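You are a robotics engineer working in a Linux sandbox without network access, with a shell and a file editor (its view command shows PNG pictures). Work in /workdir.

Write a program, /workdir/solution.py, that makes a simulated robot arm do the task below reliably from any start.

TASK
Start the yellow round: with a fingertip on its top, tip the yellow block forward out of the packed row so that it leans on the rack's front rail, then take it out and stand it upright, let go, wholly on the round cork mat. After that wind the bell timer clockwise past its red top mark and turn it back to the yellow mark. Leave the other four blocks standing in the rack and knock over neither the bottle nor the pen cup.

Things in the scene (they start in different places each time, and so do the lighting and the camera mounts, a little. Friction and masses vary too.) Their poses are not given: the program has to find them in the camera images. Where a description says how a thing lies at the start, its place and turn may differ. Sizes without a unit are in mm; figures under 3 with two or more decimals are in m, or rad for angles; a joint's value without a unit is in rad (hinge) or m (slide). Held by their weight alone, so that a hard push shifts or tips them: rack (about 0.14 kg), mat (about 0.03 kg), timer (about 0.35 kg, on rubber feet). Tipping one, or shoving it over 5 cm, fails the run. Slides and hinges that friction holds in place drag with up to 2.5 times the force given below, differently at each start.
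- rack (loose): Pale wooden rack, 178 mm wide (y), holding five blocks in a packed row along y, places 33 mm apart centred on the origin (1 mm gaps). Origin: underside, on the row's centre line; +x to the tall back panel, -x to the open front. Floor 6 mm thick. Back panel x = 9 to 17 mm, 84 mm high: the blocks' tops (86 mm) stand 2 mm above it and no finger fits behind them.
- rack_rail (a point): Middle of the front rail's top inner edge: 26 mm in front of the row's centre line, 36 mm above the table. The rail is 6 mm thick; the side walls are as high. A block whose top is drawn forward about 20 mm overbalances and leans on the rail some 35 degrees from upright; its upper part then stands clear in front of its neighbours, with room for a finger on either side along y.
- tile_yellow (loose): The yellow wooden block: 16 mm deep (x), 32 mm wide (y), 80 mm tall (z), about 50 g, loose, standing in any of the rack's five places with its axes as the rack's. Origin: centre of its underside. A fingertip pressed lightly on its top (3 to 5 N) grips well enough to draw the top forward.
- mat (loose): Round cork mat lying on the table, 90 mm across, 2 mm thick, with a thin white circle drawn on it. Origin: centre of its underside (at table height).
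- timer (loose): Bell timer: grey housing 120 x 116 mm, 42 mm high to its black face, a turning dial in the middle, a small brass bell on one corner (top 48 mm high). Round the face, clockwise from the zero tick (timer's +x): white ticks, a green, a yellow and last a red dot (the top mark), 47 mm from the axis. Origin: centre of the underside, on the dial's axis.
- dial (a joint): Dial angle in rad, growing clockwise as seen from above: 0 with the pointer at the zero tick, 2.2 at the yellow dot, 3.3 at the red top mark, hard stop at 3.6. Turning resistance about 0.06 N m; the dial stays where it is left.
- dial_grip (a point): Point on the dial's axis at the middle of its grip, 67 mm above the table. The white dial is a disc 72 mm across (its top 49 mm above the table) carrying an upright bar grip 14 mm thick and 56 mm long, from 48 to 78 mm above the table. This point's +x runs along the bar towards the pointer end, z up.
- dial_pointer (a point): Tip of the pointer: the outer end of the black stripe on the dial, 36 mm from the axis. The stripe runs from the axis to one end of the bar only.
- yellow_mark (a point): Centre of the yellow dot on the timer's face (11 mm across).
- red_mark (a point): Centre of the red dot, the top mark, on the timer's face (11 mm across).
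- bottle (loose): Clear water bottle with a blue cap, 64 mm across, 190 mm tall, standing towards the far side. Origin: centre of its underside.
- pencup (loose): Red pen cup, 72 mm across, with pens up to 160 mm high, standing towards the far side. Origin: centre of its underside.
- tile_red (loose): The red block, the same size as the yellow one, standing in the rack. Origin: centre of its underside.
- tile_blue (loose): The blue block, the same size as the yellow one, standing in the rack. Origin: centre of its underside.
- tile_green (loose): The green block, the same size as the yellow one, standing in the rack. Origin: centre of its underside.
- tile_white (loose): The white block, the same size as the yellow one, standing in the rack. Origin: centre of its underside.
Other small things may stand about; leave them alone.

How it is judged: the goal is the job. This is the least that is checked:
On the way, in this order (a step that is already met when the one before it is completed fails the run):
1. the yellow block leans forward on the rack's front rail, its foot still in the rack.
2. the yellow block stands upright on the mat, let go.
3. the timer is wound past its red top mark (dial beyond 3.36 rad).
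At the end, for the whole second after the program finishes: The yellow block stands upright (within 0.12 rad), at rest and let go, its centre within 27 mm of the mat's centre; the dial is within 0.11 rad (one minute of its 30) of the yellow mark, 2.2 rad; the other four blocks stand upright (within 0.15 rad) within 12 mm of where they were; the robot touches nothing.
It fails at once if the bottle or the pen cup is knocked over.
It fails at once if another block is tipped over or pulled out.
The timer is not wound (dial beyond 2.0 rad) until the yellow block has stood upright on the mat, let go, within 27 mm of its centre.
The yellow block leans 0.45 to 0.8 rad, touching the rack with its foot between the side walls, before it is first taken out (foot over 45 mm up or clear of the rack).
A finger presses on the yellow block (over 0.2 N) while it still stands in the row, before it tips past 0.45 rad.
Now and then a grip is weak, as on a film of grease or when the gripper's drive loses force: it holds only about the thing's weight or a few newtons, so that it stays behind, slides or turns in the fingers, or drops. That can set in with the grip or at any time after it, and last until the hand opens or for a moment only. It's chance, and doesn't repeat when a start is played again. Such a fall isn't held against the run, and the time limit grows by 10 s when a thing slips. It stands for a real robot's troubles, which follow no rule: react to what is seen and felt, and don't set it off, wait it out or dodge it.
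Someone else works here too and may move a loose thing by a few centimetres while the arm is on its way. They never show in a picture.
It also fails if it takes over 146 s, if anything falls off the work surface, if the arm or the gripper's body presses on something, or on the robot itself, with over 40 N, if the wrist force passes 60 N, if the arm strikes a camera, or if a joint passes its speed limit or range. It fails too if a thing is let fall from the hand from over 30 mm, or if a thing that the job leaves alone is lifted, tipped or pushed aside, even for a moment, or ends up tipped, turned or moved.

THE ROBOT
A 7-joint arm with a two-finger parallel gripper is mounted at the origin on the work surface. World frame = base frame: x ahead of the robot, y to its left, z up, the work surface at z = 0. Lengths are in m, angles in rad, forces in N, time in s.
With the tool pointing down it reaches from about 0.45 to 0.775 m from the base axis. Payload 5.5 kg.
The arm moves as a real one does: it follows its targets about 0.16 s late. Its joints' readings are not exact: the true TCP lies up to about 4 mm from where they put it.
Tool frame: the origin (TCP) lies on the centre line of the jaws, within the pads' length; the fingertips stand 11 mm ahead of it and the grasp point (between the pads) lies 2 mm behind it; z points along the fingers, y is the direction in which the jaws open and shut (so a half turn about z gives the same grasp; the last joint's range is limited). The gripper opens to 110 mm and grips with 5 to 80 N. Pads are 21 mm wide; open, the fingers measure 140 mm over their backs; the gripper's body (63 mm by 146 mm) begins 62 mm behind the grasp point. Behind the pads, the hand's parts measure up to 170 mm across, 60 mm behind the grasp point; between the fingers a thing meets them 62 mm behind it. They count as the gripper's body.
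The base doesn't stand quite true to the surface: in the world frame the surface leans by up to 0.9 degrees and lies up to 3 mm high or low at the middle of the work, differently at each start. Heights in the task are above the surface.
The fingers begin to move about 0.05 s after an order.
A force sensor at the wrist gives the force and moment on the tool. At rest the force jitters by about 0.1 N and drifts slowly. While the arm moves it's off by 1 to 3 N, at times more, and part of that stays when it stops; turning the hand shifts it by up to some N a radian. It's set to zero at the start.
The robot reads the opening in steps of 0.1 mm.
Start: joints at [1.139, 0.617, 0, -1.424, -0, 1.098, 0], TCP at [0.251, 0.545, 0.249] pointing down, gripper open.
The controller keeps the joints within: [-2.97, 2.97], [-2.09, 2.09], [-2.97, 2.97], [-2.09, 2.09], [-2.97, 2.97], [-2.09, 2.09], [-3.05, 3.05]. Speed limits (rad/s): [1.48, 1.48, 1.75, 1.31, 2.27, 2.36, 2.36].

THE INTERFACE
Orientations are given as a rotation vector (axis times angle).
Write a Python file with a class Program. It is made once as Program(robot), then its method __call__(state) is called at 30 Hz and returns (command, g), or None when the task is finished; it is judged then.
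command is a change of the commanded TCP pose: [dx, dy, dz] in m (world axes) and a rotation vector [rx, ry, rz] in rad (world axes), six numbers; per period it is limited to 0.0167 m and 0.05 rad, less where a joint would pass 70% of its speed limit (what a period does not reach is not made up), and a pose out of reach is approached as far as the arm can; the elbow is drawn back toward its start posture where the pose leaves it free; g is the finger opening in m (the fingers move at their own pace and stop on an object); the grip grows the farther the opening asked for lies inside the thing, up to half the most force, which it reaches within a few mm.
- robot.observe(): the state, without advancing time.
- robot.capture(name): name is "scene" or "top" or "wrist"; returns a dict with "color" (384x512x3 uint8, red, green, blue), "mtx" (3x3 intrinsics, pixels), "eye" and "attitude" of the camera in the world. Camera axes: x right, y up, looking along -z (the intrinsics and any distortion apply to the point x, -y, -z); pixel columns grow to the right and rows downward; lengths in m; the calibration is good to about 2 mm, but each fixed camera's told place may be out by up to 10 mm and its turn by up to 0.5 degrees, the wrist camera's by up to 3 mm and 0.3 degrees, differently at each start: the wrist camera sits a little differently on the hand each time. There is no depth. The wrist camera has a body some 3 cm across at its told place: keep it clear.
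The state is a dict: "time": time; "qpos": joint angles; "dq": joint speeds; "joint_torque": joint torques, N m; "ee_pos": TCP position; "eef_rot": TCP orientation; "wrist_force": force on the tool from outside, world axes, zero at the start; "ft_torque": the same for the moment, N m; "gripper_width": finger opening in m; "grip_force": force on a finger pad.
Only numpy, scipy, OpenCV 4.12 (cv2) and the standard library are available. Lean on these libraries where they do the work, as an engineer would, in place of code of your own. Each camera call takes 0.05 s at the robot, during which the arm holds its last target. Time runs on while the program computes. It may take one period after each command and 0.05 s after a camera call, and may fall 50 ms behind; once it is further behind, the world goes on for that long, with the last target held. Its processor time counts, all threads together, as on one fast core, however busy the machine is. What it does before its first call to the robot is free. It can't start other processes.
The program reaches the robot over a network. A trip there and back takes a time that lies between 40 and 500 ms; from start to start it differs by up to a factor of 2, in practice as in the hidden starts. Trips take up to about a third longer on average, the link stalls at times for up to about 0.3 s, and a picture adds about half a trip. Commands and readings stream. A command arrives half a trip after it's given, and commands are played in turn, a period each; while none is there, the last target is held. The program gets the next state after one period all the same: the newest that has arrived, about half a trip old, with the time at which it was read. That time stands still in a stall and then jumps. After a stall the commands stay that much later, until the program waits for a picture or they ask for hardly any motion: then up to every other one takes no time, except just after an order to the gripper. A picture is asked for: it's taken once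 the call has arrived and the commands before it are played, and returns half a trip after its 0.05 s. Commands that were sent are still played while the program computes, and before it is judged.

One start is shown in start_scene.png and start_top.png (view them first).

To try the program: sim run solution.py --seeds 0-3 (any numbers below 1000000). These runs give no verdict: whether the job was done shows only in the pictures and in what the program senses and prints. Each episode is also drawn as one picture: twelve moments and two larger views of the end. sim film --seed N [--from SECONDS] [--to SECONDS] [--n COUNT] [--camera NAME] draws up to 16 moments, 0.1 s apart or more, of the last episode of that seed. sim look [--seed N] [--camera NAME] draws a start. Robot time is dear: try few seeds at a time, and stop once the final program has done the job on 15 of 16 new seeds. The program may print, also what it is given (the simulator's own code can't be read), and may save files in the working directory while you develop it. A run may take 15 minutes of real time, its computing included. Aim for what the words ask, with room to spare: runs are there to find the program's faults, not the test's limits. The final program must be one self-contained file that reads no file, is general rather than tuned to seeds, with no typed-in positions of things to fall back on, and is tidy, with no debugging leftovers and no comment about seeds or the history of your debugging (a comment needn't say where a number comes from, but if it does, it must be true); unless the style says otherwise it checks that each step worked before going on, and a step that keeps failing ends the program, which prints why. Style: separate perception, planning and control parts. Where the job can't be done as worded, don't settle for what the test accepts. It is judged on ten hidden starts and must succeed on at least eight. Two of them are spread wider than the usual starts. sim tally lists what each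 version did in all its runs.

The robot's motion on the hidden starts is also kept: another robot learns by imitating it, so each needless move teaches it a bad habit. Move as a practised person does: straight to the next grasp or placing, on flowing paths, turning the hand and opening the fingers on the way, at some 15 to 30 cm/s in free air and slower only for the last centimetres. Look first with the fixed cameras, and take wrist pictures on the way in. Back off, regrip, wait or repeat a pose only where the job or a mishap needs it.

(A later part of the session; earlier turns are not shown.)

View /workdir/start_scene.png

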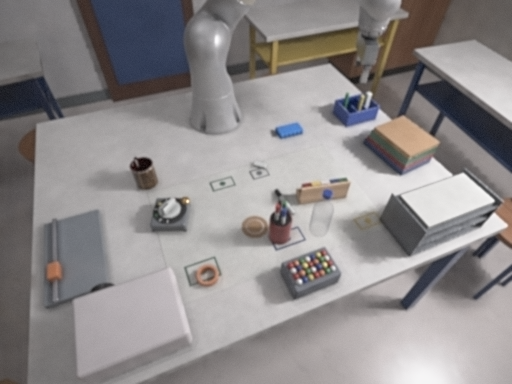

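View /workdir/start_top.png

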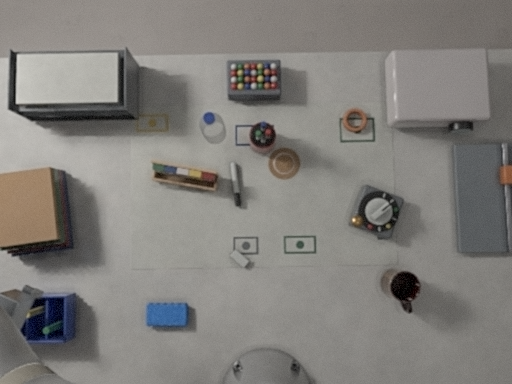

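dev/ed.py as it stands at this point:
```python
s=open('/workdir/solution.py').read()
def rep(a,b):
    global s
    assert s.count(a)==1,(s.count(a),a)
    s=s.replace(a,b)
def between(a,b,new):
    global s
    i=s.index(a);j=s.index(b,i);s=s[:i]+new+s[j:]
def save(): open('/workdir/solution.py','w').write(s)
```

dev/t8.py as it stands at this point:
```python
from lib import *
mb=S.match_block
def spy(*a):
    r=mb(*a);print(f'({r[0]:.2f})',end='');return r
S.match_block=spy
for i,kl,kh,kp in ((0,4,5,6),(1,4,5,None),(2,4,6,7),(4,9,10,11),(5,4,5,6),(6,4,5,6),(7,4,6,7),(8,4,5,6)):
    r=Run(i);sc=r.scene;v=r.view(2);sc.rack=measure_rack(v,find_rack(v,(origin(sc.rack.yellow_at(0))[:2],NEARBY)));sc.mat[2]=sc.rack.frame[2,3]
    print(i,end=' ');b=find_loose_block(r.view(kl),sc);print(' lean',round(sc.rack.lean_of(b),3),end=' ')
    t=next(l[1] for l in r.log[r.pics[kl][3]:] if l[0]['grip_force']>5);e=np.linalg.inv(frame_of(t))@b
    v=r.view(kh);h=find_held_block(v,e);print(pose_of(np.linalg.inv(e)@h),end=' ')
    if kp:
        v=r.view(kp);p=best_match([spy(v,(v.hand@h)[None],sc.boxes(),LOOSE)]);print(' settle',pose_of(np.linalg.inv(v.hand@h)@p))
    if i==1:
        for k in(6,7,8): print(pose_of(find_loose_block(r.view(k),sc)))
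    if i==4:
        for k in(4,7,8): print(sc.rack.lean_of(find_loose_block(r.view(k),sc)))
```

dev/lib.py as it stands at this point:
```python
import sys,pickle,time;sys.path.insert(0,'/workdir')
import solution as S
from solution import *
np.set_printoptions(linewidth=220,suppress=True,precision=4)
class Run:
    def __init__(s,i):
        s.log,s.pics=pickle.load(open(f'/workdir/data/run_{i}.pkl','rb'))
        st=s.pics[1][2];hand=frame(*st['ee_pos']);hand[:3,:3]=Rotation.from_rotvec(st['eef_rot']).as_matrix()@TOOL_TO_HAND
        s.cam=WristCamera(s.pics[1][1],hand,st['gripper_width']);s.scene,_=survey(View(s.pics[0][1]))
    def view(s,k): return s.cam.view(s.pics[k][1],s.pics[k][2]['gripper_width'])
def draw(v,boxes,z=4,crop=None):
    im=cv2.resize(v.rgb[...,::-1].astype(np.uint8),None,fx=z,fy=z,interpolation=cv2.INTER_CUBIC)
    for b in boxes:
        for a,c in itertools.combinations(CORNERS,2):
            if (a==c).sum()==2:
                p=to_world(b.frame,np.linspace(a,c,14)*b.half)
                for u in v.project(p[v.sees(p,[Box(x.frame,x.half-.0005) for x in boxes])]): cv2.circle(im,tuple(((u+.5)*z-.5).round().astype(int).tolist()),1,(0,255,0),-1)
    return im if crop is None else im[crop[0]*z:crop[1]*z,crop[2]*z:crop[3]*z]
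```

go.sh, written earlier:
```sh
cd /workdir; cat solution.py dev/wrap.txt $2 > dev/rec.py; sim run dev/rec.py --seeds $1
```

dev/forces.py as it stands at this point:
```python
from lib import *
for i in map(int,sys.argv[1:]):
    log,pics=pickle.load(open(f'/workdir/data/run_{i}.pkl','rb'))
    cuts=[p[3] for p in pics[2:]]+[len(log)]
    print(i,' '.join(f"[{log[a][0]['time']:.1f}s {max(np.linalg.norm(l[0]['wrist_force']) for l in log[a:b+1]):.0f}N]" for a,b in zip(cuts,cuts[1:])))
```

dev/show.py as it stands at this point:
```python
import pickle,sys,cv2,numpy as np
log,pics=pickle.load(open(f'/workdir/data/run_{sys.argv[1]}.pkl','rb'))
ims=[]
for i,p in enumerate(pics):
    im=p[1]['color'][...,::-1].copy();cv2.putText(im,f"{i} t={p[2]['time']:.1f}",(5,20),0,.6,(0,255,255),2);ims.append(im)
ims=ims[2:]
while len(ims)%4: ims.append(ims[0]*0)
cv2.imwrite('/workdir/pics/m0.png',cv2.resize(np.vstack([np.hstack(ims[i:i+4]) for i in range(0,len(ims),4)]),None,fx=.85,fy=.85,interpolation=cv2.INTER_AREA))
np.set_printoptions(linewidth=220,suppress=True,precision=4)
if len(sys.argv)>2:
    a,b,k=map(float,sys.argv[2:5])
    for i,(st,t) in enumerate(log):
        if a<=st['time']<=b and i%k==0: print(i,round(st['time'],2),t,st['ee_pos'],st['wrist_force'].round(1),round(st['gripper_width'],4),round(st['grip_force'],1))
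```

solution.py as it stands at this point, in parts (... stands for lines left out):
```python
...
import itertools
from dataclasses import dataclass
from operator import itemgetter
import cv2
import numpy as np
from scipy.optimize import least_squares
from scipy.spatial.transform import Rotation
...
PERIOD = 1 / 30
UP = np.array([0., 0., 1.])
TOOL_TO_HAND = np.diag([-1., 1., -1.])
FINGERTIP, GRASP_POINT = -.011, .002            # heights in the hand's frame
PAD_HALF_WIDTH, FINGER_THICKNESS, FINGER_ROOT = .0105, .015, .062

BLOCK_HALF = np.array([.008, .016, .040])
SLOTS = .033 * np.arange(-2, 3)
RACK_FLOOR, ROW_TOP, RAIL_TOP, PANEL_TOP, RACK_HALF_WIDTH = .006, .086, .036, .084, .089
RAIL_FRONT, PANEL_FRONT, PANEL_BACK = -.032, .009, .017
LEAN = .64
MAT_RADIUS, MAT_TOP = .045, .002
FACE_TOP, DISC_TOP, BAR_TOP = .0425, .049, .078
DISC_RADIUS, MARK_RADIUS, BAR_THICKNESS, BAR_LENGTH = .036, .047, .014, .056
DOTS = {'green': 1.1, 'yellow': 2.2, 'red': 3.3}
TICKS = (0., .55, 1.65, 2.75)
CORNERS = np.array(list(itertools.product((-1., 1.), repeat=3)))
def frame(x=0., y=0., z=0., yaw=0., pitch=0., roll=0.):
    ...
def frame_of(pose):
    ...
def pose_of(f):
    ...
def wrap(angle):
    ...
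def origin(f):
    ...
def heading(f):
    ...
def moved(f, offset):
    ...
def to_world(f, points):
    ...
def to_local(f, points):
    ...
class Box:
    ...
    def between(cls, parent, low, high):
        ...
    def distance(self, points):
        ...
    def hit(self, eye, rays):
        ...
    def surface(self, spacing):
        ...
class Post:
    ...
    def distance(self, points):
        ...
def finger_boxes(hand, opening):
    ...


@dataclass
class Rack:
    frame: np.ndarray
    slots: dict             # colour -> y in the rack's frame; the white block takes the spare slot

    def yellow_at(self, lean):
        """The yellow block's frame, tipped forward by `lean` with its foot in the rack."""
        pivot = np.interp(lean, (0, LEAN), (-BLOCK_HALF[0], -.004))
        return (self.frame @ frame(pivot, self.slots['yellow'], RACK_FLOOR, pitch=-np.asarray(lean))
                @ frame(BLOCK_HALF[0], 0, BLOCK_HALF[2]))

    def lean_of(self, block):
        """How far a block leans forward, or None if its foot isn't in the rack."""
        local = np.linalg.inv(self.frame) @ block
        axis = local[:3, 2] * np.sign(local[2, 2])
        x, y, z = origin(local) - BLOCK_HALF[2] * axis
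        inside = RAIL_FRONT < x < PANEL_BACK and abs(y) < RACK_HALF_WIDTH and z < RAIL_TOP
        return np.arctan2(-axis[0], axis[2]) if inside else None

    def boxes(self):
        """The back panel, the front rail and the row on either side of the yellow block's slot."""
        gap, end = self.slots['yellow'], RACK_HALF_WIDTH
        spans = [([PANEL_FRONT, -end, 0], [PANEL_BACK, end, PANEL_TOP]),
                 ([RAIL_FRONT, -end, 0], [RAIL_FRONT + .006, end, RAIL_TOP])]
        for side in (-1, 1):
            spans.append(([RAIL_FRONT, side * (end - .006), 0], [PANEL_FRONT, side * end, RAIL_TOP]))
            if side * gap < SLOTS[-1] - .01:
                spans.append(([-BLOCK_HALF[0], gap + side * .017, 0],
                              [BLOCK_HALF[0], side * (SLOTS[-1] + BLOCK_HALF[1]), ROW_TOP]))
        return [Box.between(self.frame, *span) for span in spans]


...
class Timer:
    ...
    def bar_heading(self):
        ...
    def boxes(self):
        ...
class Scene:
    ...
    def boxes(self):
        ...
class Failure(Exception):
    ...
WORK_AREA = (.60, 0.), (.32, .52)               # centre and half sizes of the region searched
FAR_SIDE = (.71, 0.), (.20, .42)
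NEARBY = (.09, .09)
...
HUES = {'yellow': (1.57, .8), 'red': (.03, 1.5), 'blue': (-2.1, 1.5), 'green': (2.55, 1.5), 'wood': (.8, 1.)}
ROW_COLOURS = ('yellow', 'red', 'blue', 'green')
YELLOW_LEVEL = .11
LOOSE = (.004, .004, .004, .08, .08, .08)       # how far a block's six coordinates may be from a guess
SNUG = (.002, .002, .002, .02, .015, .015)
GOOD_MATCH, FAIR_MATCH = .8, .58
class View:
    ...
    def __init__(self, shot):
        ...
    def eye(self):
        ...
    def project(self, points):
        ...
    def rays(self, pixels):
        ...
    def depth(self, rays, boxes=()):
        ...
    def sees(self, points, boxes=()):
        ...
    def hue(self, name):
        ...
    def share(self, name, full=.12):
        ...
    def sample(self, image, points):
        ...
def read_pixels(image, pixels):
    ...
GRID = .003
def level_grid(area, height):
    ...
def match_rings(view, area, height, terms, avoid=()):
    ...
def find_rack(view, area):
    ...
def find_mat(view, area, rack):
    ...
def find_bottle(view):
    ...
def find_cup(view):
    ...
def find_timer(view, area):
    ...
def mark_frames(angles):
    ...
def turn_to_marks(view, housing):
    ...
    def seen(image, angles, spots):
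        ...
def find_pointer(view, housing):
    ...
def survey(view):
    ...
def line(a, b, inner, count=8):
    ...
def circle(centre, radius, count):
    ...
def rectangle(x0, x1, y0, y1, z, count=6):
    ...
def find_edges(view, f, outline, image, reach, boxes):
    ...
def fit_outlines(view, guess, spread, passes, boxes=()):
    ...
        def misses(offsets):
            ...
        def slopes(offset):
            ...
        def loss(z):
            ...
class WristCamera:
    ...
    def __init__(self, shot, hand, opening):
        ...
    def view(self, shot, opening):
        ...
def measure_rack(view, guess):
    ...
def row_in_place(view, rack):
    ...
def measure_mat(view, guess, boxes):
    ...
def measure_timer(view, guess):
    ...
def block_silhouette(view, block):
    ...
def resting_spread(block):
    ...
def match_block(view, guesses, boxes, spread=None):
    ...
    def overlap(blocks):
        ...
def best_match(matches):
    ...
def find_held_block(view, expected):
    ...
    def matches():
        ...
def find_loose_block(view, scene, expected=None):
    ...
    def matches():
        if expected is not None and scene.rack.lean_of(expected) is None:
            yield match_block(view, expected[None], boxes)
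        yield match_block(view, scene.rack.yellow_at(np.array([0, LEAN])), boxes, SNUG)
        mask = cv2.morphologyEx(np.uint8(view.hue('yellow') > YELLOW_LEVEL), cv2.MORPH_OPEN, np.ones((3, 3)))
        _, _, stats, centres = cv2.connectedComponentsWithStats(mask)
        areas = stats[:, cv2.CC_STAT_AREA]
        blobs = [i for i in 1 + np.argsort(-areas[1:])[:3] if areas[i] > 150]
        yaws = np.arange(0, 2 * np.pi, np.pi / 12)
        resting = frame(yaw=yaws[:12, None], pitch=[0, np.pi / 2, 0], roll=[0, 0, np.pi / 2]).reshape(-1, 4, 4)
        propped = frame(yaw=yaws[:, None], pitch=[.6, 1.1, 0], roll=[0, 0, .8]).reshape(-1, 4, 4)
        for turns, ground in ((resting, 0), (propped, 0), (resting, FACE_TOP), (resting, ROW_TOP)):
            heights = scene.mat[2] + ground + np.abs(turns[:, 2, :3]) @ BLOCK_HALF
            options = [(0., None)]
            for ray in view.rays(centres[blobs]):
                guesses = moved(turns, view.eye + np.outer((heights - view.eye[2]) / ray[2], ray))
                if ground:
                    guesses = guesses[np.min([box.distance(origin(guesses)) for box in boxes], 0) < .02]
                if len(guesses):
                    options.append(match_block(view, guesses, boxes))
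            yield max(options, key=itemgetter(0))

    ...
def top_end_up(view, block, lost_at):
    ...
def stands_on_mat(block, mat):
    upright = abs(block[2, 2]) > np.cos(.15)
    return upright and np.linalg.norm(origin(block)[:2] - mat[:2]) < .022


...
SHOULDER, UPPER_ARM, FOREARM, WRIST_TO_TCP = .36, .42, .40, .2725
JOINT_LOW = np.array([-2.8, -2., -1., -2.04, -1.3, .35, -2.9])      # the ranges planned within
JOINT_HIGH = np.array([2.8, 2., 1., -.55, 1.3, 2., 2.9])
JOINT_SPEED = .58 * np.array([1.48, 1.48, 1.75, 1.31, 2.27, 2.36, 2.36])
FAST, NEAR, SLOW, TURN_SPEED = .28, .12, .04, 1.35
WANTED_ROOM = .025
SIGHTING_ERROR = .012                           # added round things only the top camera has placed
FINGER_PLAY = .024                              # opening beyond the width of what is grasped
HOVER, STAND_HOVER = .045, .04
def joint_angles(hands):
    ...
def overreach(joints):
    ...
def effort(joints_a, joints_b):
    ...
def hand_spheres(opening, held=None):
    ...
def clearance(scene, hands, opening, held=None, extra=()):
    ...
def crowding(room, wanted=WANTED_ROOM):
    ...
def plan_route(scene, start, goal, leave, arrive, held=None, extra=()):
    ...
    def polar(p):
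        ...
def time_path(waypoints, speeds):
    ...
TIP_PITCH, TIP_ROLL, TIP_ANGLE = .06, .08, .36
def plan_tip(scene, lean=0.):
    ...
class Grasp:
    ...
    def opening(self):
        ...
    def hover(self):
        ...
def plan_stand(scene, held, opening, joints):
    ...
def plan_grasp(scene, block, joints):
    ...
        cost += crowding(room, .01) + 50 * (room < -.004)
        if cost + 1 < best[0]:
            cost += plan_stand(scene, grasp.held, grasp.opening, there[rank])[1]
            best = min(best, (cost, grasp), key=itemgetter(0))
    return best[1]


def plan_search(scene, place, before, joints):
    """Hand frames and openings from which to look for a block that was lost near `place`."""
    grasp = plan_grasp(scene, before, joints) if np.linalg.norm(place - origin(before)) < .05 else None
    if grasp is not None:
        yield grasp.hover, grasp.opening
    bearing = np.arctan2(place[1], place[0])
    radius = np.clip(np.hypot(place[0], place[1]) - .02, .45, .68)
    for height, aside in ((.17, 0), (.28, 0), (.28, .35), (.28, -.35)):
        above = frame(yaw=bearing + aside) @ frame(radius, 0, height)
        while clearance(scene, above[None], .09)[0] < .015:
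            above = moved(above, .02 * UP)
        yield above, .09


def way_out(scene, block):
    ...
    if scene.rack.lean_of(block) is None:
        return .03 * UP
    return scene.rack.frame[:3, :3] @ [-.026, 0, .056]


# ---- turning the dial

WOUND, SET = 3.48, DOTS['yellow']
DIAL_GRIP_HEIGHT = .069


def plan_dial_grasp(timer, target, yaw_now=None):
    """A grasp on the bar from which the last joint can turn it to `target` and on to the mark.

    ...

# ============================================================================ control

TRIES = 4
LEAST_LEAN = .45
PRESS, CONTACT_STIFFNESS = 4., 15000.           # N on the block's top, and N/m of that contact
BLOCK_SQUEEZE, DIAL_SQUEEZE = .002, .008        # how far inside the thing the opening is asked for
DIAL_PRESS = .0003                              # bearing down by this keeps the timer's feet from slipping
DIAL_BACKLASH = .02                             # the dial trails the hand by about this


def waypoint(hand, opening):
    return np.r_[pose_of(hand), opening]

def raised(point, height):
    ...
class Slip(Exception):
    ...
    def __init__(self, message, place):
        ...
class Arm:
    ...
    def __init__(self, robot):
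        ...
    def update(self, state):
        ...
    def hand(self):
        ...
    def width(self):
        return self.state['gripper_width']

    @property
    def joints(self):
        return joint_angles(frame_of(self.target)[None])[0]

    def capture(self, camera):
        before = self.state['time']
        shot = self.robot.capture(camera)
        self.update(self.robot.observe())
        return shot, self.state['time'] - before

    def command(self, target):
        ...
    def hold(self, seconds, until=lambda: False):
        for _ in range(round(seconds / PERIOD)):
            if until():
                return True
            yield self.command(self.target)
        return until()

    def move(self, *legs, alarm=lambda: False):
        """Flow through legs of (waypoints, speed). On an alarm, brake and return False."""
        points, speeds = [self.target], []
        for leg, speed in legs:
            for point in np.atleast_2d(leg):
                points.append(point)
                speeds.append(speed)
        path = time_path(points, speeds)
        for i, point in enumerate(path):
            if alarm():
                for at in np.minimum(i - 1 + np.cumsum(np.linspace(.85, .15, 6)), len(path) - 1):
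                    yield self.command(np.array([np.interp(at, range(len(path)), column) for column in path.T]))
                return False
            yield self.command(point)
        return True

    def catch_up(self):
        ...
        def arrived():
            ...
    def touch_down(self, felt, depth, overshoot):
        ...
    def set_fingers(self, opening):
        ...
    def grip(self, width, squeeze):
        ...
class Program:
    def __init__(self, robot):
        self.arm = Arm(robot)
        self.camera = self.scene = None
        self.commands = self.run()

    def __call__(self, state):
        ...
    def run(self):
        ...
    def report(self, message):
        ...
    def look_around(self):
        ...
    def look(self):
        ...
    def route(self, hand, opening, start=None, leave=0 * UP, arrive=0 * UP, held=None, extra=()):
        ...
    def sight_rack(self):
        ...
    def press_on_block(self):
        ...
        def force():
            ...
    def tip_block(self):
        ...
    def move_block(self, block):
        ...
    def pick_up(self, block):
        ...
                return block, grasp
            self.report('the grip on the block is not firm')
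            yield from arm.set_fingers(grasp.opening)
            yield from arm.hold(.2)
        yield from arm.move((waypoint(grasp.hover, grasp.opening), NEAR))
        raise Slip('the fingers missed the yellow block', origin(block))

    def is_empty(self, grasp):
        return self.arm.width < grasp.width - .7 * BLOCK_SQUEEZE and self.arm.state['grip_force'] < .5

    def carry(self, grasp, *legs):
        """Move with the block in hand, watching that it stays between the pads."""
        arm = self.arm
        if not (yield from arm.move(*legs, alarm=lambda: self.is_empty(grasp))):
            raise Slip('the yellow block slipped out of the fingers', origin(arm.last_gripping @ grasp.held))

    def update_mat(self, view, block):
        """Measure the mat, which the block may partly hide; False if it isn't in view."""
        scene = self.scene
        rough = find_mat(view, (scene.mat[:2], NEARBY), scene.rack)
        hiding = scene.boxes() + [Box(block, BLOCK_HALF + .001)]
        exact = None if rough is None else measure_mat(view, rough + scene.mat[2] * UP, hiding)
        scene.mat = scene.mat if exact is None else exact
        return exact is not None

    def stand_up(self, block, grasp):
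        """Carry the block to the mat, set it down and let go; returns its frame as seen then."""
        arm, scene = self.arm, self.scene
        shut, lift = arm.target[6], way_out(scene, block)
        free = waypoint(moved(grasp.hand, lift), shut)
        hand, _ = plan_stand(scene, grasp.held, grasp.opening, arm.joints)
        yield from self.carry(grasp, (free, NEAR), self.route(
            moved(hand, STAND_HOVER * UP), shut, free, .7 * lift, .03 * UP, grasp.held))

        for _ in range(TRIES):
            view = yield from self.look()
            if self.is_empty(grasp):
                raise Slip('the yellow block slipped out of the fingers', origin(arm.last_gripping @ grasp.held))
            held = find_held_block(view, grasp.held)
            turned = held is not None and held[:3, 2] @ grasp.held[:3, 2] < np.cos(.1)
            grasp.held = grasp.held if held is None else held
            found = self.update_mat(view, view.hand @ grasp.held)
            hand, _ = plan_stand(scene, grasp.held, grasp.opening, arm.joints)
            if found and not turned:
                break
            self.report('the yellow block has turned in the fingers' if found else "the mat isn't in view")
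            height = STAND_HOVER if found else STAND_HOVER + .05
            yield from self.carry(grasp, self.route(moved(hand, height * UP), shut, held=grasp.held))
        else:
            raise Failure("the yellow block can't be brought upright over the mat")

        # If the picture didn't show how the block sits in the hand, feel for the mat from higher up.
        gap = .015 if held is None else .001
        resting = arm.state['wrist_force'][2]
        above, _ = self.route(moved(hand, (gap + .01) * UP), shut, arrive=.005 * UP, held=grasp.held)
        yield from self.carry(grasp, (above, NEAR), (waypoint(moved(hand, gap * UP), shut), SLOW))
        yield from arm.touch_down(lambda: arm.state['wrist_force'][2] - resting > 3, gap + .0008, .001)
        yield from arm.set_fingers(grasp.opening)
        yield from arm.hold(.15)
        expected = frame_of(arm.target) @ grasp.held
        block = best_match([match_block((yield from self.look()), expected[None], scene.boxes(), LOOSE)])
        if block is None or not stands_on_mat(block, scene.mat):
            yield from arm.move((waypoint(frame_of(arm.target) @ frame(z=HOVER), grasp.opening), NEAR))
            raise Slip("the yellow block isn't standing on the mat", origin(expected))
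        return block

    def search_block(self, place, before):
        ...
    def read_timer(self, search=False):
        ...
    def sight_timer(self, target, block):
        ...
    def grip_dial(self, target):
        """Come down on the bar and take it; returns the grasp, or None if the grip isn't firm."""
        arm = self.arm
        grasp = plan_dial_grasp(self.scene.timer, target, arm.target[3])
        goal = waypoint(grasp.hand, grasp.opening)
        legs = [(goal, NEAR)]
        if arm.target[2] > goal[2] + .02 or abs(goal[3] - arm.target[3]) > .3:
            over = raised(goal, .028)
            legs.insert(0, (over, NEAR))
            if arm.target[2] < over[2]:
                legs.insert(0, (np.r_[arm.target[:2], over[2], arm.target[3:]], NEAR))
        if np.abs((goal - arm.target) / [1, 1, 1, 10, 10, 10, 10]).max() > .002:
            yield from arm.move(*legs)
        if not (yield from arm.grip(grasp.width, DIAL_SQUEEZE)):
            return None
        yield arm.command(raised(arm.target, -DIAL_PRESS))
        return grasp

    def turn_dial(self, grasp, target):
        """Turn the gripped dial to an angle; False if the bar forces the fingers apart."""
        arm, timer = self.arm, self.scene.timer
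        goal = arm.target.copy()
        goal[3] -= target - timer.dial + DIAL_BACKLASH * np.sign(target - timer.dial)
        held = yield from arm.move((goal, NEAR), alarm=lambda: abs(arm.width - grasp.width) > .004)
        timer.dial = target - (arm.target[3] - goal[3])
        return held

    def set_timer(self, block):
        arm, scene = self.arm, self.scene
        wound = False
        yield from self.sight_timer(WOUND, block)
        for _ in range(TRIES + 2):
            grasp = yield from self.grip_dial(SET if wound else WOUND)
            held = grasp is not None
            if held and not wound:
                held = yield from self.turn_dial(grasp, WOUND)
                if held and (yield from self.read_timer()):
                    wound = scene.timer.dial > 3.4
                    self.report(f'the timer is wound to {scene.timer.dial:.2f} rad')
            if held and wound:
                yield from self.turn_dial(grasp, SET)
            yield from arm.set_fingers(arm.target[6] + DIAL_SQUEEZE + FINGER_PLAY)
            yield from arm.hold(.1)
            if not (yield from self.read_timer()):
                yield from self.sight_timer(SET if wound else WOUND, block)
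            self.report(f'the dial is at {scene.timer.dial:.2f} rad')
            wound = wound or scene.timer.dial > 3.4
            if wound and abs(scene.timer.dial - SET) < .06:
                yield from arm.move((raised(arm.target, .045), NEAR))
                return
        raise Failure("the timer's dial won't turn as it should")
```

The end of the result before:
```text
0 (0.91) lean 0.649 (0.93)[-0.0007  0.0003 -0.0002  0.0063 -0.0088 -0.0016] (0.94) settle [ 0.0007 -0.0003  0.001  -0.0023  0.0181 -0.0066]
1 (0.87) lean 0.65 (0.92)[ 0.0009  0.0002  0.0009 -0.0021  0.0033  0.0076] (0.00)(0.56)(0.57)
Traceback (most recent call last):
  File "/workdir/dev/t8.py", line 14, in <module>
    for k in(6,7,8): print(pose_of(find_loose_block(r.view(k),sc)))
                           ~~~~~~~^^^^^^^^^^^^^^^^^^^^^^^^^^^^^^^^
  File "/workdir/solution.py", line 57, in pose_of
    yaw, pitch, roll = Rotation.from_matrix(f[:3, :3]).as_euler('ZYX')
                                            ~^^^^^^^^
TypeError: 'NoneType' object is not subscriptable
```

```bash
cd /workdir/dev; python3 - <<'E'
from ed import *
between("            heights = scene.mat[2] + ground","                if ground:",'''            half_height = np.abs(turns[:, 2, :3]) @ BLOCK_HALF
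            options = [(0., None)]
            for ray in view.rays(centres[blobs]):
                # The blob is the whole block, or only its top if the sides lie in shadow.
                guesses = np.concatenate([
                    moved(turns, view.eye - np.outer(above, UP) + np.outer(
                        (scene.mat[2] + ground + half_height + above - view.eye[2]) / ray[2], ray))
                    for above in (0 * half_height, half_height)])
''')
save()
E
python3 t8.py
```

```text
0 (0.91) lean 0.649 (0.93)[-0.0007  0.0003 -0.0002  0.0063 -0.0088 -0.0016] (0.94) settle [ 0.0007 -0.0003  0.001  -0.0023  0.0181 -0.0066]
1 (0.87) lean 0.65 (0.92)[ 0.0009  0.0002  0.0009 -0.0021  0.0033  0.0076] (0.00)(0.82)[ 0.5455 -0.0202  0.0369  1.4499  0.0024  0.0001]
(0.00)(0.79)(0.58)[ 0.5449 -0.0216  0.0365  1.4745 -0.0045  0.0039]
(0.00)(0.82)[ 0.5445 -0.0206  0.037   1.4516 -0.0003 -0.0021]
2 (0.90) lean 0.663 (0.93)(0.90)[-0.0006 -0.0004  0.0018  0.0049  0.1465  0.0092] (0.96) settle [-0.0021  0.0009  0.0028 -0.0135 -0.0035 -0.0128]
4 (0.93) lean 0.646 (0.88)[ 0.0004  0.0004  0.0001  0.006  -0.0035 -0.0048] (0.91) settle [ 0.0007 -0.0002  0.0016 -0.0091  0.0135  0.0113]
(0.88)0.00037560226874813204
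(0.95)0.6471714339349064
(0.92)0.640131487639618
5 (0.89) lean 0.652 (0.94)[-0.0004 -0.0002 -0.0005 -0.0015  0.0304 -0.0034] (0.94) settle [ 0.0011 -0.0002 -0.0008  0.0028  0.0096  0.002 ]
6 (0.86) lean 0.639 (0.88)[ 0.0009 -0.0002  0.0005 -0.0011  0.0128 -0.0062] (0.89) settle [ 0.0012 -0.0004 -0.0004 -0.0029  0.0269  0.0075]
7 (0.90) lean 0.657 (0.92)[-0.0005  0.0002 -0.      0.0016  0.0133  0.0061] (0.89) settle [ 0.0015 -0.0002  0.0002 -0.0114  0.008   0.0056]
8 (0.85) lean 0.658 (0.91)[-0.0008  0.0005  0.0008  0.0073  0.0218  0.0176] (0.92) settle [ 0.0019 -0.0003 -0.0008 -0.0122  0.0718  0.0125]
```

```bash
cd /workdir/dev; python3 - <<'E'
from ed import *
rep("> np.cos(.15)","> np.cos(.2)")
save()
E
cat > drop.txt <<'E'
_Q=Program
class Program(_Q):
    t0=None
    def __call__(s,st):
        c=super().__call__(st)
        if c is None or s.t0 is None: return c
        n=len(s.log)-s.t0
        if s.when<=n<s.when+6: return c[0],.036
        return c
    def stand_up(s,b,g):
        if s.t0 is None:
            s.t0=len(s.log); s.when=14+int(abs(s.scene.mat[0])*1e3*7)%50; print('  DROP at step',s.when)
        return (yield from super().stand_up(b,g))
    def search_block(s,p,b):
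        r=yield from super().search_block(p,b); print('  lost at',p,'found',origin(r),'z axis',r[:3,2],'x axis',r[:3,0]); return r
E
sh go.sh 8-11 dev/drop.txt
```

```text
seed 8: ran (28.88 s, 0.4 s of it while the program computed)
  peaks (forces smoothed over 0.04 s; joint_speed as a share of its limit): {'wrist_N': 6.07, 'joint_speed': 0.57}
  printed:
      rack [ 0.4493  0.2271 -0.0036  0.1192  0.0074 -0.0123] slot -0.066 height 0.04 grip 2.9
     10.1 s  the yellow block leans 0.65 rad on the rail
      DROP at step 34
      grasp [ 0.421  0.159  0.056  0.121  0.053 -0.011] force 22.2 0.0319
     13.7 s  the yellow block slipped out of the fingers
      lost at [0.4117 0.1317 0.1113] found [0.4014 0.1158 0.0054] z axis [ 0.6947 -0.7193  0.0001] x axis [ 0.0002  0.     -1.    ]
      grasp [ 0.414  0.104  0.017 -0.811  0.874  0.   ] force 40.0 0.0316
     23.8 s  the mat isn't in view
     24.9 s  the mat isn't in view
     25.9 s  the mat isn't in view
     26.9 s  the mat isn't in view
     27.2 s  stopped: the yellow block can't be brought upright over the mat
    saved run 11 delay 0.64
seed 9: ran (19.44 s, 0.31 s of it while the program computed)
  peaks (forces smoothed over 0.04 s; joint_speed as a share of its limit): {'wrist_N': 4.64, 'joint_speed': 0.45}; upsets: ['mat was moved 22 mm at 15.1 s']
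  printed:
      rack [ 0.6659  0.2123 -0.0069  0.1145  0.0146 -0.0068] slot 0.033 height 0.14 grip 2.3
     11.1 s  the yellow block leans 0.65 rad on the rail
      DROP at step 40
      grasp [ 0.626  0.242  0.053  0.11   0.168 -0.003] force 40.0 0.0318
     15.1 s  the yellow block slipped out of the fingers
      lost at [0.5712 0.1568 0.1771] found [0.5444 0.2061 0.0004] z axis [-0.548   0.8365 -0.0002] x axis [-0.     -0.0003 -1.    ]
     17.8 s  stopped: there is no room to grasp the yellow block
    saved run 9 delay 0.75
seed 10: ran (29.47 s, 0.33 s of it while the program computed)
  peaks (forces smoothed over 0.04 s; joint_speed as a share of its limit): {'wrist_N': 5.2, 'joint_speed': 0.69}
  printed:
      rack [ 0.5927  0.1418 -0.0019 -0.1377  0.0114 -0.0025] slot 0.0 height 0.38 grip 2.5
     10.5 s  the yellow block leans 0.66 rad on the rail
      DROP at step 23
      grasp [ 0.558  0.147  0.058 -0.138 -0.149 -0.006] force 39.9 0.0319
     13.9 s  the yellow block slipped out of the fingers
      lost at [0.5438 0.1447 0.0933] found [0.4822 0.1531 0.0067] z axis [-0.9848  0.1735  0.0002] x axis [-0.0002  0.0001 -1.    ]
      grasp [ 0.496  0.151  0.018 -0.183  0.374  0.   ] force 17.6 0.0319
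     24.0 s  the mat isn't in view
     25.2 s  the mat isn't in view
     26.3 s  the mat isn't in view
     27.4 s  the mat isn't in view
     27.7 s  stopped: the yellow block can't be brought upright over the mat
    saved run 10 delay 0.74
seed 11: ran (34.81 s, 0.4 s of it while the program computed)
  peaks (forces smoothed over 0.04 s; joint_speed as a share of its limit): {'wrist_N': 13.48, 'joint_speed': 0.58}
  printed:
      rack [ 0.4585  0.1038 -0.0079 -0.1869  0.0023 -0.0159] slot -0.033 height 1.06 grip 3.2
      8.1 s  the yellow block leans 0.65 rad on the rail
      DROP at step 14
      grasp [ 0.417  0.081  0.052 -0.185  0.05  -0.013] force 39.8 0.0319
     10.8 s  the yellow block slipped out of the fingers
      lost at [0.4233 0.0796 0.0532] found [0.4183 0.083  0.0327] z axis [-0.4361  0.023   0.8996] x axis [-0.8766  0.2152 -0.4305]
      grasp [ 0.408  0.084  0.052 -0.194  0.153  0.075] force 21.3 0.0327
     16.4 s  the yellow block has turned in the fingers
      mat [ 0.55   -0.079  -0.0079] [ 0.5626 -0.0782 -0.0043] held change [ 0.0081 -0.0001  0.0025  0.0072 -0.4552 -0.0058] place [ 0.5626 -0.0787  0.0595 -1.7134  1.0552  0.0053  0.056 ] block [ 0.5622 -0.0789  0.0381 -1.6841  0.0365  0.0062]
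     20.5 s  the yellow block stands 1 mm from the mat's centre
      timer True [ 0.457  -0.352   0.     -0.3616] 0.74 -> [ 0.4675 -0.3499 -0.0033 -0.3614] 0.724 w 0.08 q7 -0.93
      timer True [ 0.4675 -0.3499 -0.0033 -0.3614] 3.48 -> [ 0.4678 -0.3493 -0.0036 -0.6615] 3.206 w 0.0557 q7 1.34
     27.9 s  the timer is wound to 3.21 rad
      timer True [ 0.4678 -0.3493 -0.0036 -0.6615] 3.206 -> [ 0.4679 -0.3493 -0.0039 -0.6578] 3.206 w 0.08 q7 1.38
     28.7 s  the dial is at 3.21 rad
      timer True [ 0.4679 -0.3493 -0.0039 -0.6578] 3.48 -> [ 0.468  -0.3492 -0.0032 -0.6636] 3.491 w 0.0557 q7 1.71
     30.4 s  the timer is wound to 3.49 rad
      timer True [ 0.468  -0.3492 -0.0032 -0.6636] 2.2 -> [ 0.4681 -0.3488 -0.0039 -0.657 ] 2.208 w 0.08 q7 0.69
     32.5 s  the dial is at 2.21 rad
     33.2 s  done
    saved run 12 delay 0.55
seed 8 drawn, picture: /workdir/pics/film_16_8.png
seed 9 drawn, picture: /workdir/pics/film_16_9.png
seed 10 drawn, picture: /workdir/pics/film_16_10.png
seed 11 drawn, picture: /workdir/pics/film_16_11.png
4 run
```

```bash
cd /workdir/dev; python3 - <<'E'
import pickle,cv2,numpy as np
ims=[]
for i,ks in((11,(5,6,7,8)),(10,(5,6,7,8)),(9,(4,5,5,5)),(12,(5,6,7,8))):
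    log,pics=pickle.load(open(f'/workdir/data/run_{i}.pkl','rb'))
    for k in ks:
        im=pics[k][1]['color'][...,::-1].copy();cv2.putText(im,f"run{i} {k} t={pics[k][2]['time']:.1f}",(5,20),0,.6,(0,255,255),2);ims.append(im)
        print(i,k,log[pics[k][3]-1][1].round(3),pics[k][2]['qpos'].round(2))
cv2.imwrite('/workdir/pics/m0.png',cv2.resize(np.vstack([np.hstack(ims[i:i+4]) for i in range(0,len(ims),4)]),None,fx=.85,fy=.85,interpolation=cv2.INTER_AREA))
log,pics=pickle.load(open(f'/workdir/data/run_12.pkl','rb'))
for st,t in log[::5]:
    if 24<st['time']<28: print(round(st['time'],1),st['wrist_force'].round(1),st['ft_torque'].round(2))
E
```

View /workdir/pics/m0.png

```text
11 5 [0.429 0.137 0.17  0.31  0.    0.    0.09 ] [ 0.18  0.45  0.16 -1.96 -0.1   0.74  0.09]
11 6 [ 0.439  0.077  0.046 -0.803  0.871  0.     0.056] [-0.19  1.08  0.1  -1.49  0.43  1.32  0.41]
11 7 [ 0.605  0.026  0.1    1.408 -0.7    0.     0.03 ] [-0.72  1.08  0.74 -1.51  0.07  0.78 -1.74]
11 8 [ 0.605  0.028  0.148  1.401 -0.691  0.008  0.03 ] [-0.7   0.98  0.71 -1.52  0.16  0.85 -1.74]
10 5 [0.525 0.14  0.17  0.26  0.    0.    0.09 ] [ 0.17  0.61  0.12 -1.67 -0.09  0.86  0.07]
10 6 [ 0.511  0.148  0.06  -0.174  0.371  0.     0.056] [ 0.17  0.96  0.06 -1.41  0.1   1.12  0.33]
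10 7 [ 0.49  -0.02   0.096  1.798 -1.2    0.     0.03 ] [-1.03  1.44  0.98 -1.43 -0.06  1.29 -2.04]
10 8 [ 0.49  -0.021  0.147  1.772 -1.221  0.019  0.03 ] [-0.95  1.28  0.82 -1.42  0.19  1.39 -2.19]
9 4 [ 0.635  0.243  0.098  0.113  0.175 -0.007  0.056] [ 0.35  1.09 -0.   -0.97  0.04  1.25  0.22]
9 5 [0.552 0.151 0.17  0.268 0.    0.    0.09 ] [ 0.14  0.67  0.19 -1.58 -0.15  0.91  0.11]
9 5 [0.552 0.151 0.17  0.268 0.    0.    0.09 ] [ 0.14  0.67  0.19 -1.58 -0.15  0.91  0.11]
9 5 [0.552 0.151 0.17  0.268 0.    0.    0.09 ] [ 0.14  0.67  0.19 -1.58 -0.15  0.91  0.11]
12 5 [ 0.42   0.081  0.097 -0.185  0.05  -0.013  0.056] [ 0.25  0.59 -0.08 -2.    0.09  0.61  0.29]
12 6 [ 0.549 -0.079  0.096 -0.412  0.6    0.     0.03 ] [-0.19  1.1  -0.02 -1.07  0.14  1.56  0.16]
12 7 [ 0.562 -0.08   0.098 -1.574  1.045  0.012  0.03 ] [-0.6   1.14  0.15 -1.3   0.75  1.4   0.66]
12 8 [ 0.563 -0.079  0.059 -1.713  1.055  0.005  0.056] [-0.72  1.2   0.3  -1.37  0.71  1.21  0.69]
24.1 [-0.8  0.1  1.2] [-0.    0.03  0.  ]
24.3 [-0.8 -0.3  0. ] [ 0.02 -0.01 -0.02]
24.4 [0.1 0.8 0.5] [ 0.01 -0.03 -0.01]
24.6 [-0.2  0.4 -0.4] [ 0.01 -0.01 -0.  ]
24.8 [-0.5  0.  -0.1] [ 0.02  0.   -0.01]
24.9 [-0.3  0.1 -0.1] [ 0.01 -0.02 -0.01]
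25.1 [-1.3  0.7  2.3] [0.09 0.17 0.01]
25.3 [-1.4  0.6  2.5] [0.1  0.23 0.02]
25.4 [-2.1  1.   5.4] [0.17 0.36 0.01]
25.6 [-3.2  1.6  9.9] [0.31 0.57 0.14]
25.8 [-3.1  0.5 10.3] [-0.    0.55  0.15]
25.9 [-3.4 -1.7  9. ] [-0.4   0.58  0.15]
26.1 [-3.4 -2.3  7.5] [-0.59  0.54  0.14]
26.2 [-2.8 -2.8  6.2] [-0.49  0.42  0.14]
26.4 [-2.  -2.2  5.2] [-0.37  0.25  0.16]
26.6 [-1.7 -1.2  4.3] [-0.22  0.12  0.15]
26.8 [-1.3 -0.1  4. ] [-0.09  0.08  0.15]
26.9 [-1.7  0.6  3.4] [0.01 0.04 0.15]
27.1 [-0.5  0.4  2.7] [ 0.1  -0.07  0.15]
27.3 [-0.2  1.3  1.8] [ 0.12 -0.22  0.14]
27.4 [0.7 2.  1.4] [ 0.2  -0.43  0.16]
```

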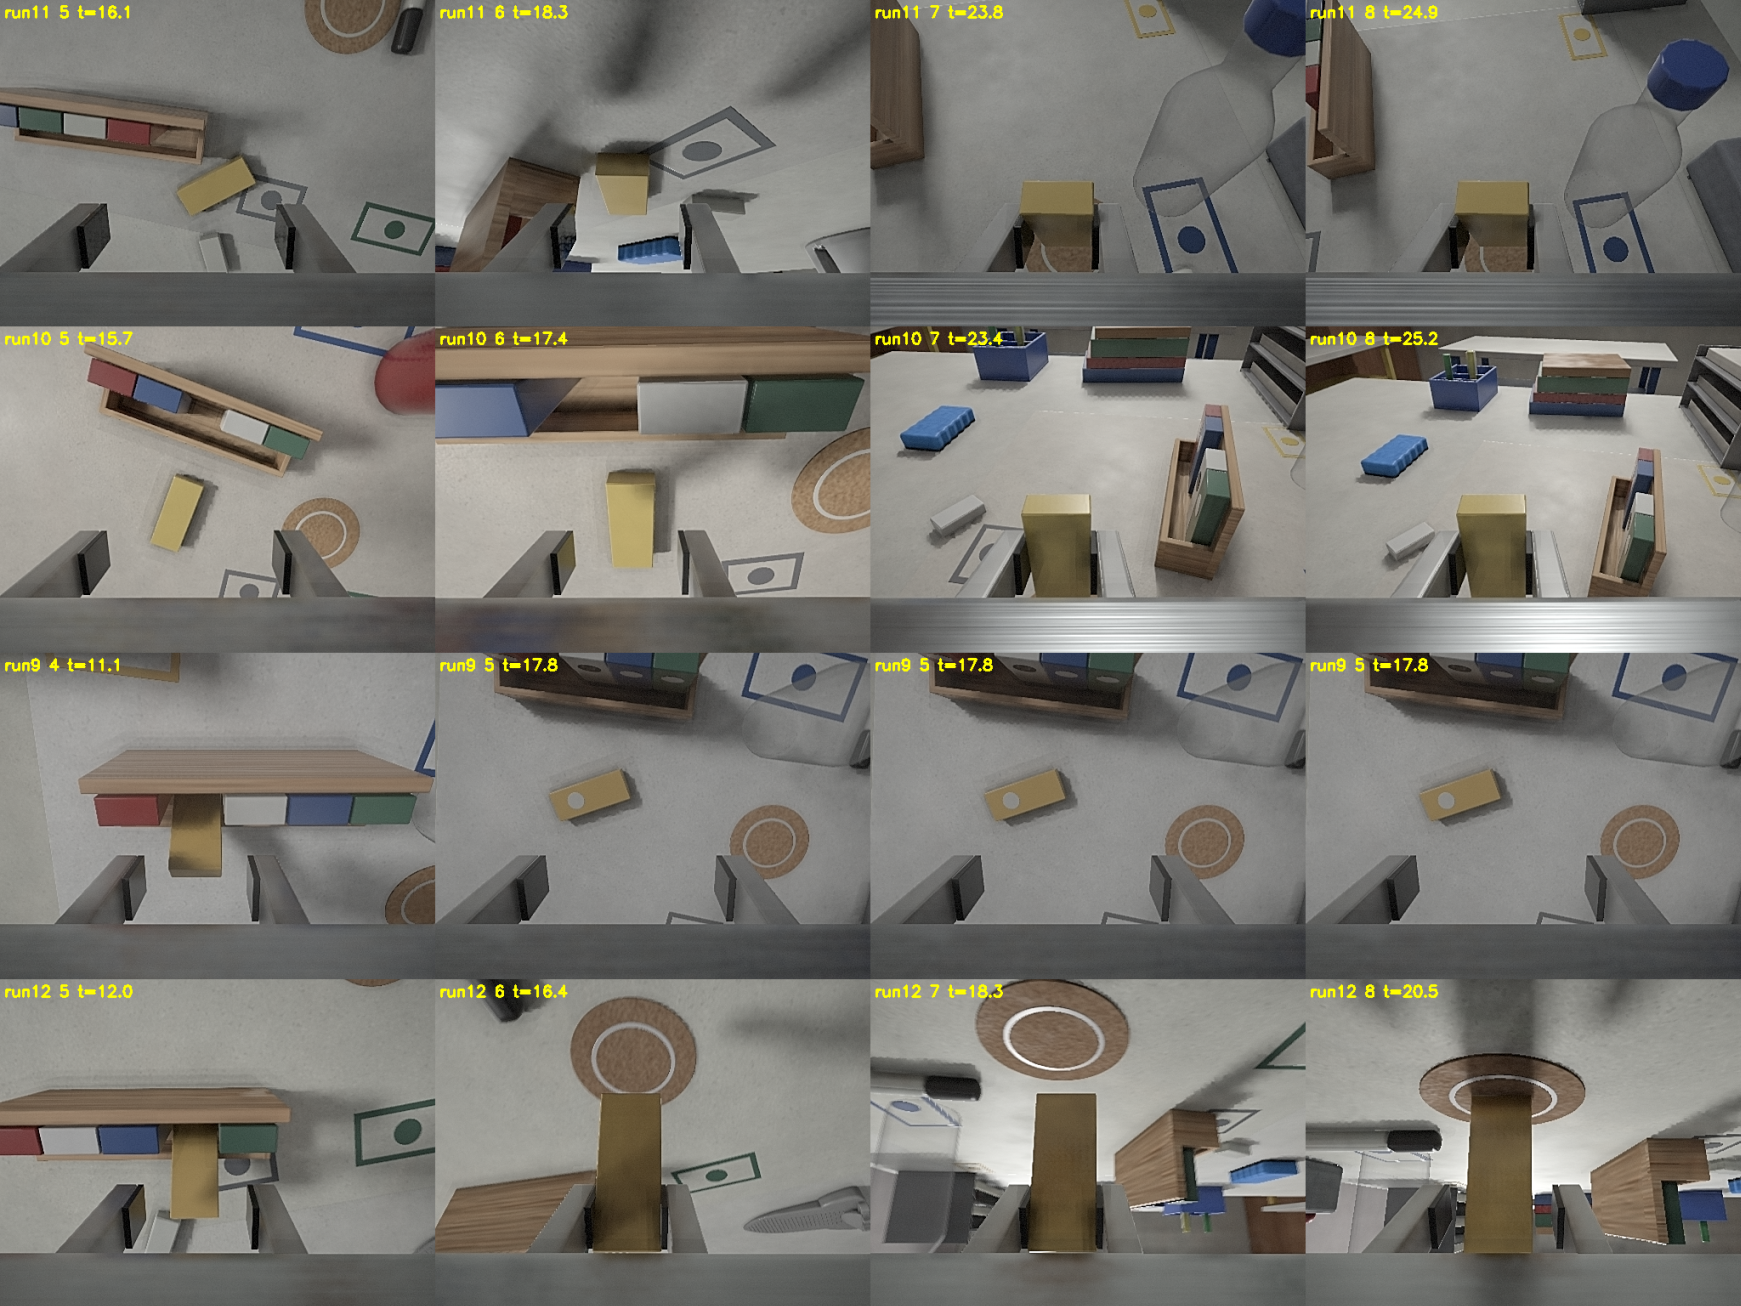

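```bash
cd /workdir/dev; python3 - <<'E'
from ed import *
between("    def yellow_at(","    def lean_of",'''    def yellow_at(self, lean):
        """The yellow block's frame, tipped forward by `lean`. Past LEAN its foot rides up the panel."""
        x = np.minimum(-BLOCK_HALF[0] + .008 * lean, PANEL_FRONT - 2 * BLOCK_HALF[0] * np.cos(lean))
        z = np.maximum(RACK_FLOOR, RAIL_TOP - (x - RAIL_BACK) / np.tan(np.maximum(lean, .1)))
        return self.frame @ frame(x, self.slots['yellow'], z, pitch=-lean) @ frame(BLOCK_HALF[0], 0, BLOCK_HALF[2])

''')
rep("RAIL_FRONT, PANEL_FRONT, PANEL_BACK = -.032, .009, .017","RAIL_FRONT, RAIL_BACK, PANEL_FRONT, PANEL_BACK = -.032, -.026, .009, .017")
rep("[RAIL_FRONT + .006, end, RAIL_TOP]","[RAIL_BACK, end, RAIL_TOP]")
rep("scene.rack.yellow_at(np.array([0, LEAN]))","scene.rack.yellow_at(np.r_[0, np.arange(LEAN, 1.4, .1)])")
rep("and z < RAIL_TOP\n","and z < RAIL_TOP + .01\n")
# mat view
rep('''def plan_search(''','''def plan_mat_view(hand):
    """Where to look at the mat on the way to `hand`: straight above that, unless the camera would
    then look past the mat, in which case the hand is held vertical."""
    x, y, z, yaw, pitch, _ = pose_of(hand)
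    if pitch > -.15:
        return moved(hand, STAND_HOVER * UP)
    outward = max(1, .44 / np.hypot(x, y))
    return frame(outward * x, outward * y, z + 2 * STAND_HOVER, yaw)


def plan_search(''')
between("        yield from self.carry(grasp, (free, NEAR), self.route(","        # If the picture didn't",'''        yield from self.carry(grasp, (free, NEAR), self.route(
            plan_mat_view(hand), shut, free, .7 * lift, .03 * UP, grasp.held))

        found = False
        for _ in range(TRIES + 1):
            view = yield from self.look()
            yield from self.carry(grasp)
            held = find_held_block(view, grasp.held)
            grasp.held = grasp.held if held is None else held
            found = found or self.update_mat(view, view.hand @ grasp.held)
            hand, _ = plan_stand(scene, grasp.held, grasp.opening, arm.joints)
            if found and (view.hand @ grasp.held)[2, 2] > np.cos(.12):
                break
            self.report('the yellow block has yet to be turned upright' if found else "the mat isn't in view")
            goal = moved(hand, STAND_HOVER * UP) if found else moved(plan_mat_view(hand), .06 * UP)
            yield from self.carry(grasp, self.route(goal, shut, held=grasp.held))
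        else:
            raise Failure("the yellow block can't be brought upright over the mat")

''')
between("    def is_empty(","    def update_mat",'''    def check_held(self, grasp):
        arm = self.arm
        if arm.is_empty(grasp.width):
            raise Slip('the yellow block slipped out of the fingers', origin(arm.last_gripping @ grasp.held))

    def carry(self, grasp, *legs):
        """Move with the block in hand, stopping if it leaves the pads."""
        yield from self.arm.move(*legs, alarm=lambda: self.arm.is_empty(grasp.width))
        self.check_held(grasp)

''')
rep("            yield from self.carry(grasp)\n","            self.check_held(grasp)\n")
rep('''    def capture(self, camera):''','''    def is_empty(self, width):
        """Whether the fingers have closed past the width of the block that they were holding."""
        return self.width < width - .7 * BLOCK_SQUEEZE and self.state['grip_force'] < .5

    def capture(self, camera):''')
rep('''    def move(self, *legs, alarm=lambda: False):
        """Flow through legs of (waypoints, speed). On an alarm, brake and return False."""''','''    def move(self, *legs, alarm=lambda: False, rise=lambda: 0.):
        """Flow through legs of (waypoints, speed). On an alarm, brake and return False.

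        `rise` gives a speed, asked for anew each period, at which the rest of the path is lifted."""''')
rep('''                return False
            yield self.command(point)
''','''                return False
            path[:, 2] += rise() * PERIOD
            yield self.command(point)
''')
rep("DIAL_PRESS = .0003                              # bearing down by this keeps the timer's feet from slipping","DIAL_PRESS, DIAL_STIFFNESS = 9., 25000.         # bearing down keeps the timer's feet from slipping")
rep("        self.camera = self.scene = None\n","        self.camera = self.scene = None\n        self.unloaded = 0.      # the vertical wrist force before the dial was gripped\n")
rep('''        grasp = plan_dial_grasp(self.scene.timer, target, arm.target[3])
''','''        self.unloaded = arm.state['wrist_force'][2]
        grasp = plan_dial_grasp(self.scene.timer, target, arm.target[3])
''')
rep("raised(arm.target, -DIAL_PRESS))","raised(arm.target, -.7 * DIAL_PRESS / DIAL_STIFFNESS))")
between("    def turn_dial(","            yield from arm.set_fingers(arm.target[6] + DIAL",'''    def turn_dial(self, grasp, target):
        """Turn the gripped dial to an angle; False if the bar forces the fingers apart."""
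        arm, timer = self.arm, self.scene.timer
        goal = arm.target.copy()
        goal[3] -= target - timer.dial + DIAL_BACKLASH * np.sign(target - timer.dial)

        def ease():
            excess = arm.state['wrist_force'][2] - self.unloaded - DIAL_PRESS
            return .5 * excess / DIAL_STIFFNESS / arm.delay

        held = yield from arm.move((goal, NEAR), alarm=lambda: abs(arm.width - grasp.width) > .004, rise=ease)
        timer.dial = target - (arm.target[3] - goal[3])
        return held

    def wind(self, grasp):
        """Turn the gripped dial until it is seen past the red mark; False if that needs a new grip."""
        scene = self.scene
        for _ in range(2):
            if not ((yield from self.turn_dial(grasp, WOUND)) and (yield from self.read_timer())):
                return False
            self.report(f'the timer is wound to {scene.timer.dial:.2f} rad')
            if scene.timer.dial > WOUND_ENOUGH:
                return True
            if self.arm.joints[6] % (2 * np.pi) + WOUND - scene.timer.dial > JOINT_HIGH[6]:
                break
        return False

    def set_timer(self, block):
        arm, scene = self.arm, self.scene
        wound = False
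        yield from self.sight_timer(WOUND, block)
        for _ in range(TRIES + 2):
            grasp = yield from self.grip_dial(SET if wound else WOUND)
            if grasp is not None:
                wound = wound or (yield from self.wind(grasp))
                if wound:
                    yield from self.turn_dial(grasp, SET)
''')
rep("self.arm.joints[6] % (2 * np.pi) + WOUND","self.arm.joints[6] + WOUND")
rep("wound or scene.timer.dial > 3.4\n","wound or scene.timer.dial > WOUND_ENOUGH\n")
rep("WOUND, SET = 3.48, DOTS['yellow']","WOUND, WOUND_ENOUGH, SET = 3.48, 3.41, DOTS['yellow']")
save()
E
cat > t9.py <<'E'
from lib import *
import warnings;warnings.simplefilter('error')
top=pickle.load(open('/workdir/data/start_0.pkl','rb'))['top'];top=dict(top,eye=np.array([.43,0,1.37]),attitude=np.array([.078,-.07,-1.585]))
rng=np.random.default_rng(0);n=ok=fl=0;T=[];rows=[];scenes=[]
for s in range(100):
    sc,m=survey(View(dict(top,color=cv2.imread(f'/workdir/looks/top_{s}.png')[...,::-1])))
    if m: print(s,m);continue
    scenes.append(sc)
    t=time.time();g=plan_grasp(sc,sc.rack.yellow_at(LEAN),joint_angles(plan_tip(sc)[None])[0]);T.append(time.time()-t)
    if g is None: print(s,'no grasp',origin(sc.rack.yellow_at(0)));continue
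    h,c=plan_stand(sc,g.held,g.opening,joint_angles(g.hand[None])[0])
    tip=plan_tip(sc,np.linspace(0,.36,4));d=plan_dial_grasp(sc.timer,WOUND)
    sc2=Scene(Rack(frame(5),sc.rack.slots),sc.mat,Timer(frame(5),0),sc.bottle,sc.cup)
    free=waypoint(moved(g.hand,way_out(sc,sc.rack.yellow_at(LEAN))),.03)
    p=plan_route(sc,free,waypoint(plan_mat_view(h),.03),.7*way_out(sc,sc.rack.yellow_at(LEAN)),.03*UP,g.held)
    lift=frame_of(np.linspace(waypoint(g.hand,0),free,4))
    rows.append([s,pose_of(g.hand)[4],*pose_of(h)[3:5],c,clearance(sc2,tip,0).min(),clearance(sc2,g.hand[None],.056)[0],clearance(sc,h[None],.056)[0],clearance(sc,frame_of(p),.032,g.held).min(),overreach(joint_angles(frame_of(p))).max(),joint_angles(lift)[:,3].min(),clearance(sc2,d.hand@frame(yaw=np.arange(0,6.3,.2)),d.width).min(),d.width,sc.timer.dial,heading(sc.timer.frame),pose_of(g.hand)[5],g.width])
    for k in range(3):
        a=rng.uniform();p=origin(sc.rack.yellow_at(LEAN))*(1-a)+sc.mat*a+rng.normal(0,.035,3)
        side=rng.uniform()<.15
        b=frame(p[0],p[1],.016 if side else .008,rng.uniform(-3.14,3.14))@(frame(roll=np.pi/2) if side else frame(pitch=np.pi/2))
        pts=Box(b,BLOCK_HALF).surface(.01)
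        if min(x.distance(pts).min() for x in sc.boxes()+[Post(sc.bottle,.032,.1),Post(sc.cup,.036,.1)])<.001: continue
        n+=1;t=time.time();g=plan_grasp(sc,b,joint_angles(frame(p[0],p[1],.17)[None])[0]);T.append(time.time()-t)
        if g is not None: ok+=1;fl+=(g.hand@g.held)[:3,2]@b[:3,2]<0
pickle.dump(scenes,open('/workdir/data/scenes.pkl','wb'))
rows=np.array(rows);print('s gpitch syaw spitch cost ctip cgrasp cstand croute over q4 cdial w dial tyaw roll gw');print(np.percentile(rows,[0,3,25,50,75,97,100],axis=0));print(n,ok,fl,np.mean(T),np.max(T))
for c in(5,6,7,8,11):print(c,rows[np.argsort(rows[:,c])[:4]][:,[0,c]].ravel())
E
python3 t9.py
```

```text
74 no grasp [0.703 0.047 0.046]
s gpitch syaw spitch cost ctip cgrasp cstand croute over q4 cdial w dial tyaw roll gw
[[ 0.     -0.24   -2.1016 -0.2     1.0425 -0.0027  0.0078  0.0018  0.0029  0.     -2.0763 -0.0057  0.014   0.06   -0.9616 -0.      0.032 ]
 [ 2.94   -0.146  -1.7116  0.4     1.2779  0.0041  0.0136  0.0123  0.0091  0.     -2.0557  0.0017  0.014   0.1176 -0.7252 -0.      0.032 ]
 [24.5    -0.04   -0.4116  0.6     1.9114  0.0275  0.0423  0.023   0.0091  0.     -1.8471  0.0489  0.014   0.32   -0.2916  0.      0.032 ]
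 [49.     -0.04   -0.0216  0.6     2.5007  0.0673  0.0795  0.0288  0.0091  0.     -1.6234  0.1033  0.056   0.48   -0.0216  0.      0.032 ]
 [74.      0.06    0.2384  0.7     3.2058  0.1304  0.1212  0.0437  0.0091  0.     -1.4277  0.131   0.056   0.68    0.2884  0.      0.032 ]
 [96.06    0.16    1.9362  0.8     4.9458  0.151   0.1216  0.0957  0.0091  0.0165 -1.1725  0.131   0.056   0.8412  0.6984  0.      0.032 ]
 [99.      0.44    2.7084  0.9     5.9417  0.151   0.1216  0.1031  0.0091  0.0363 -1.1589  0.131   0.056   0.86    0.8184  0.      0.032 ]]
180 149 47 0.02929684775216239 0.08974337577819824
5 [92.     -0.0027 12.      0.0022 80.      0.0029 77.      0.0042]
6 [92.      0.0078 12.      0.009  72.      0.0094 80.      0.0139]
7 [78.      0.0018 75.      0.0103  3.      0.0115 31.      0.0123]
8 [78.      0.0029 26.      0.0091  5.      0.0091 69.      0.0091]
11 [40.     -0.0057 50.     -0.0042 30.     -0.0002 59.      0.0018]
Exception ignored in: <_io.FileIO name='/workdir/data/start_0.pkl' mode='rb' closefd=True>
Traceback (most recent call last):
  File "/workdir/dev/t9.py", line 3, in <module>
    top=pickle.load(open('/workdir/data/start_0.pkl','rb'))['top'];top=dict(top,eye=np.array([.43,0,1.37]),attitude=np.array([.078,-.07,-1.585]))
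ResourceWarning: unclosed file <_io.BufferedReader name='/workdir/data/start_0.pkl'>
Exception ignored in: <_io.FileIO name='/workdir/data/scenes.pkl' mode='wb' closefd=True>
Traceback (most recent call last):
  File "/workdir/dev/t9.py", line 26, in <module>
    pickle.dump(scenes,open('/workdir/data/scenes.pkl','wb'))
ResourceWarning: unclosed file <_io.BufferedWriter name='/workdir/data/scenes.pkl'>
```

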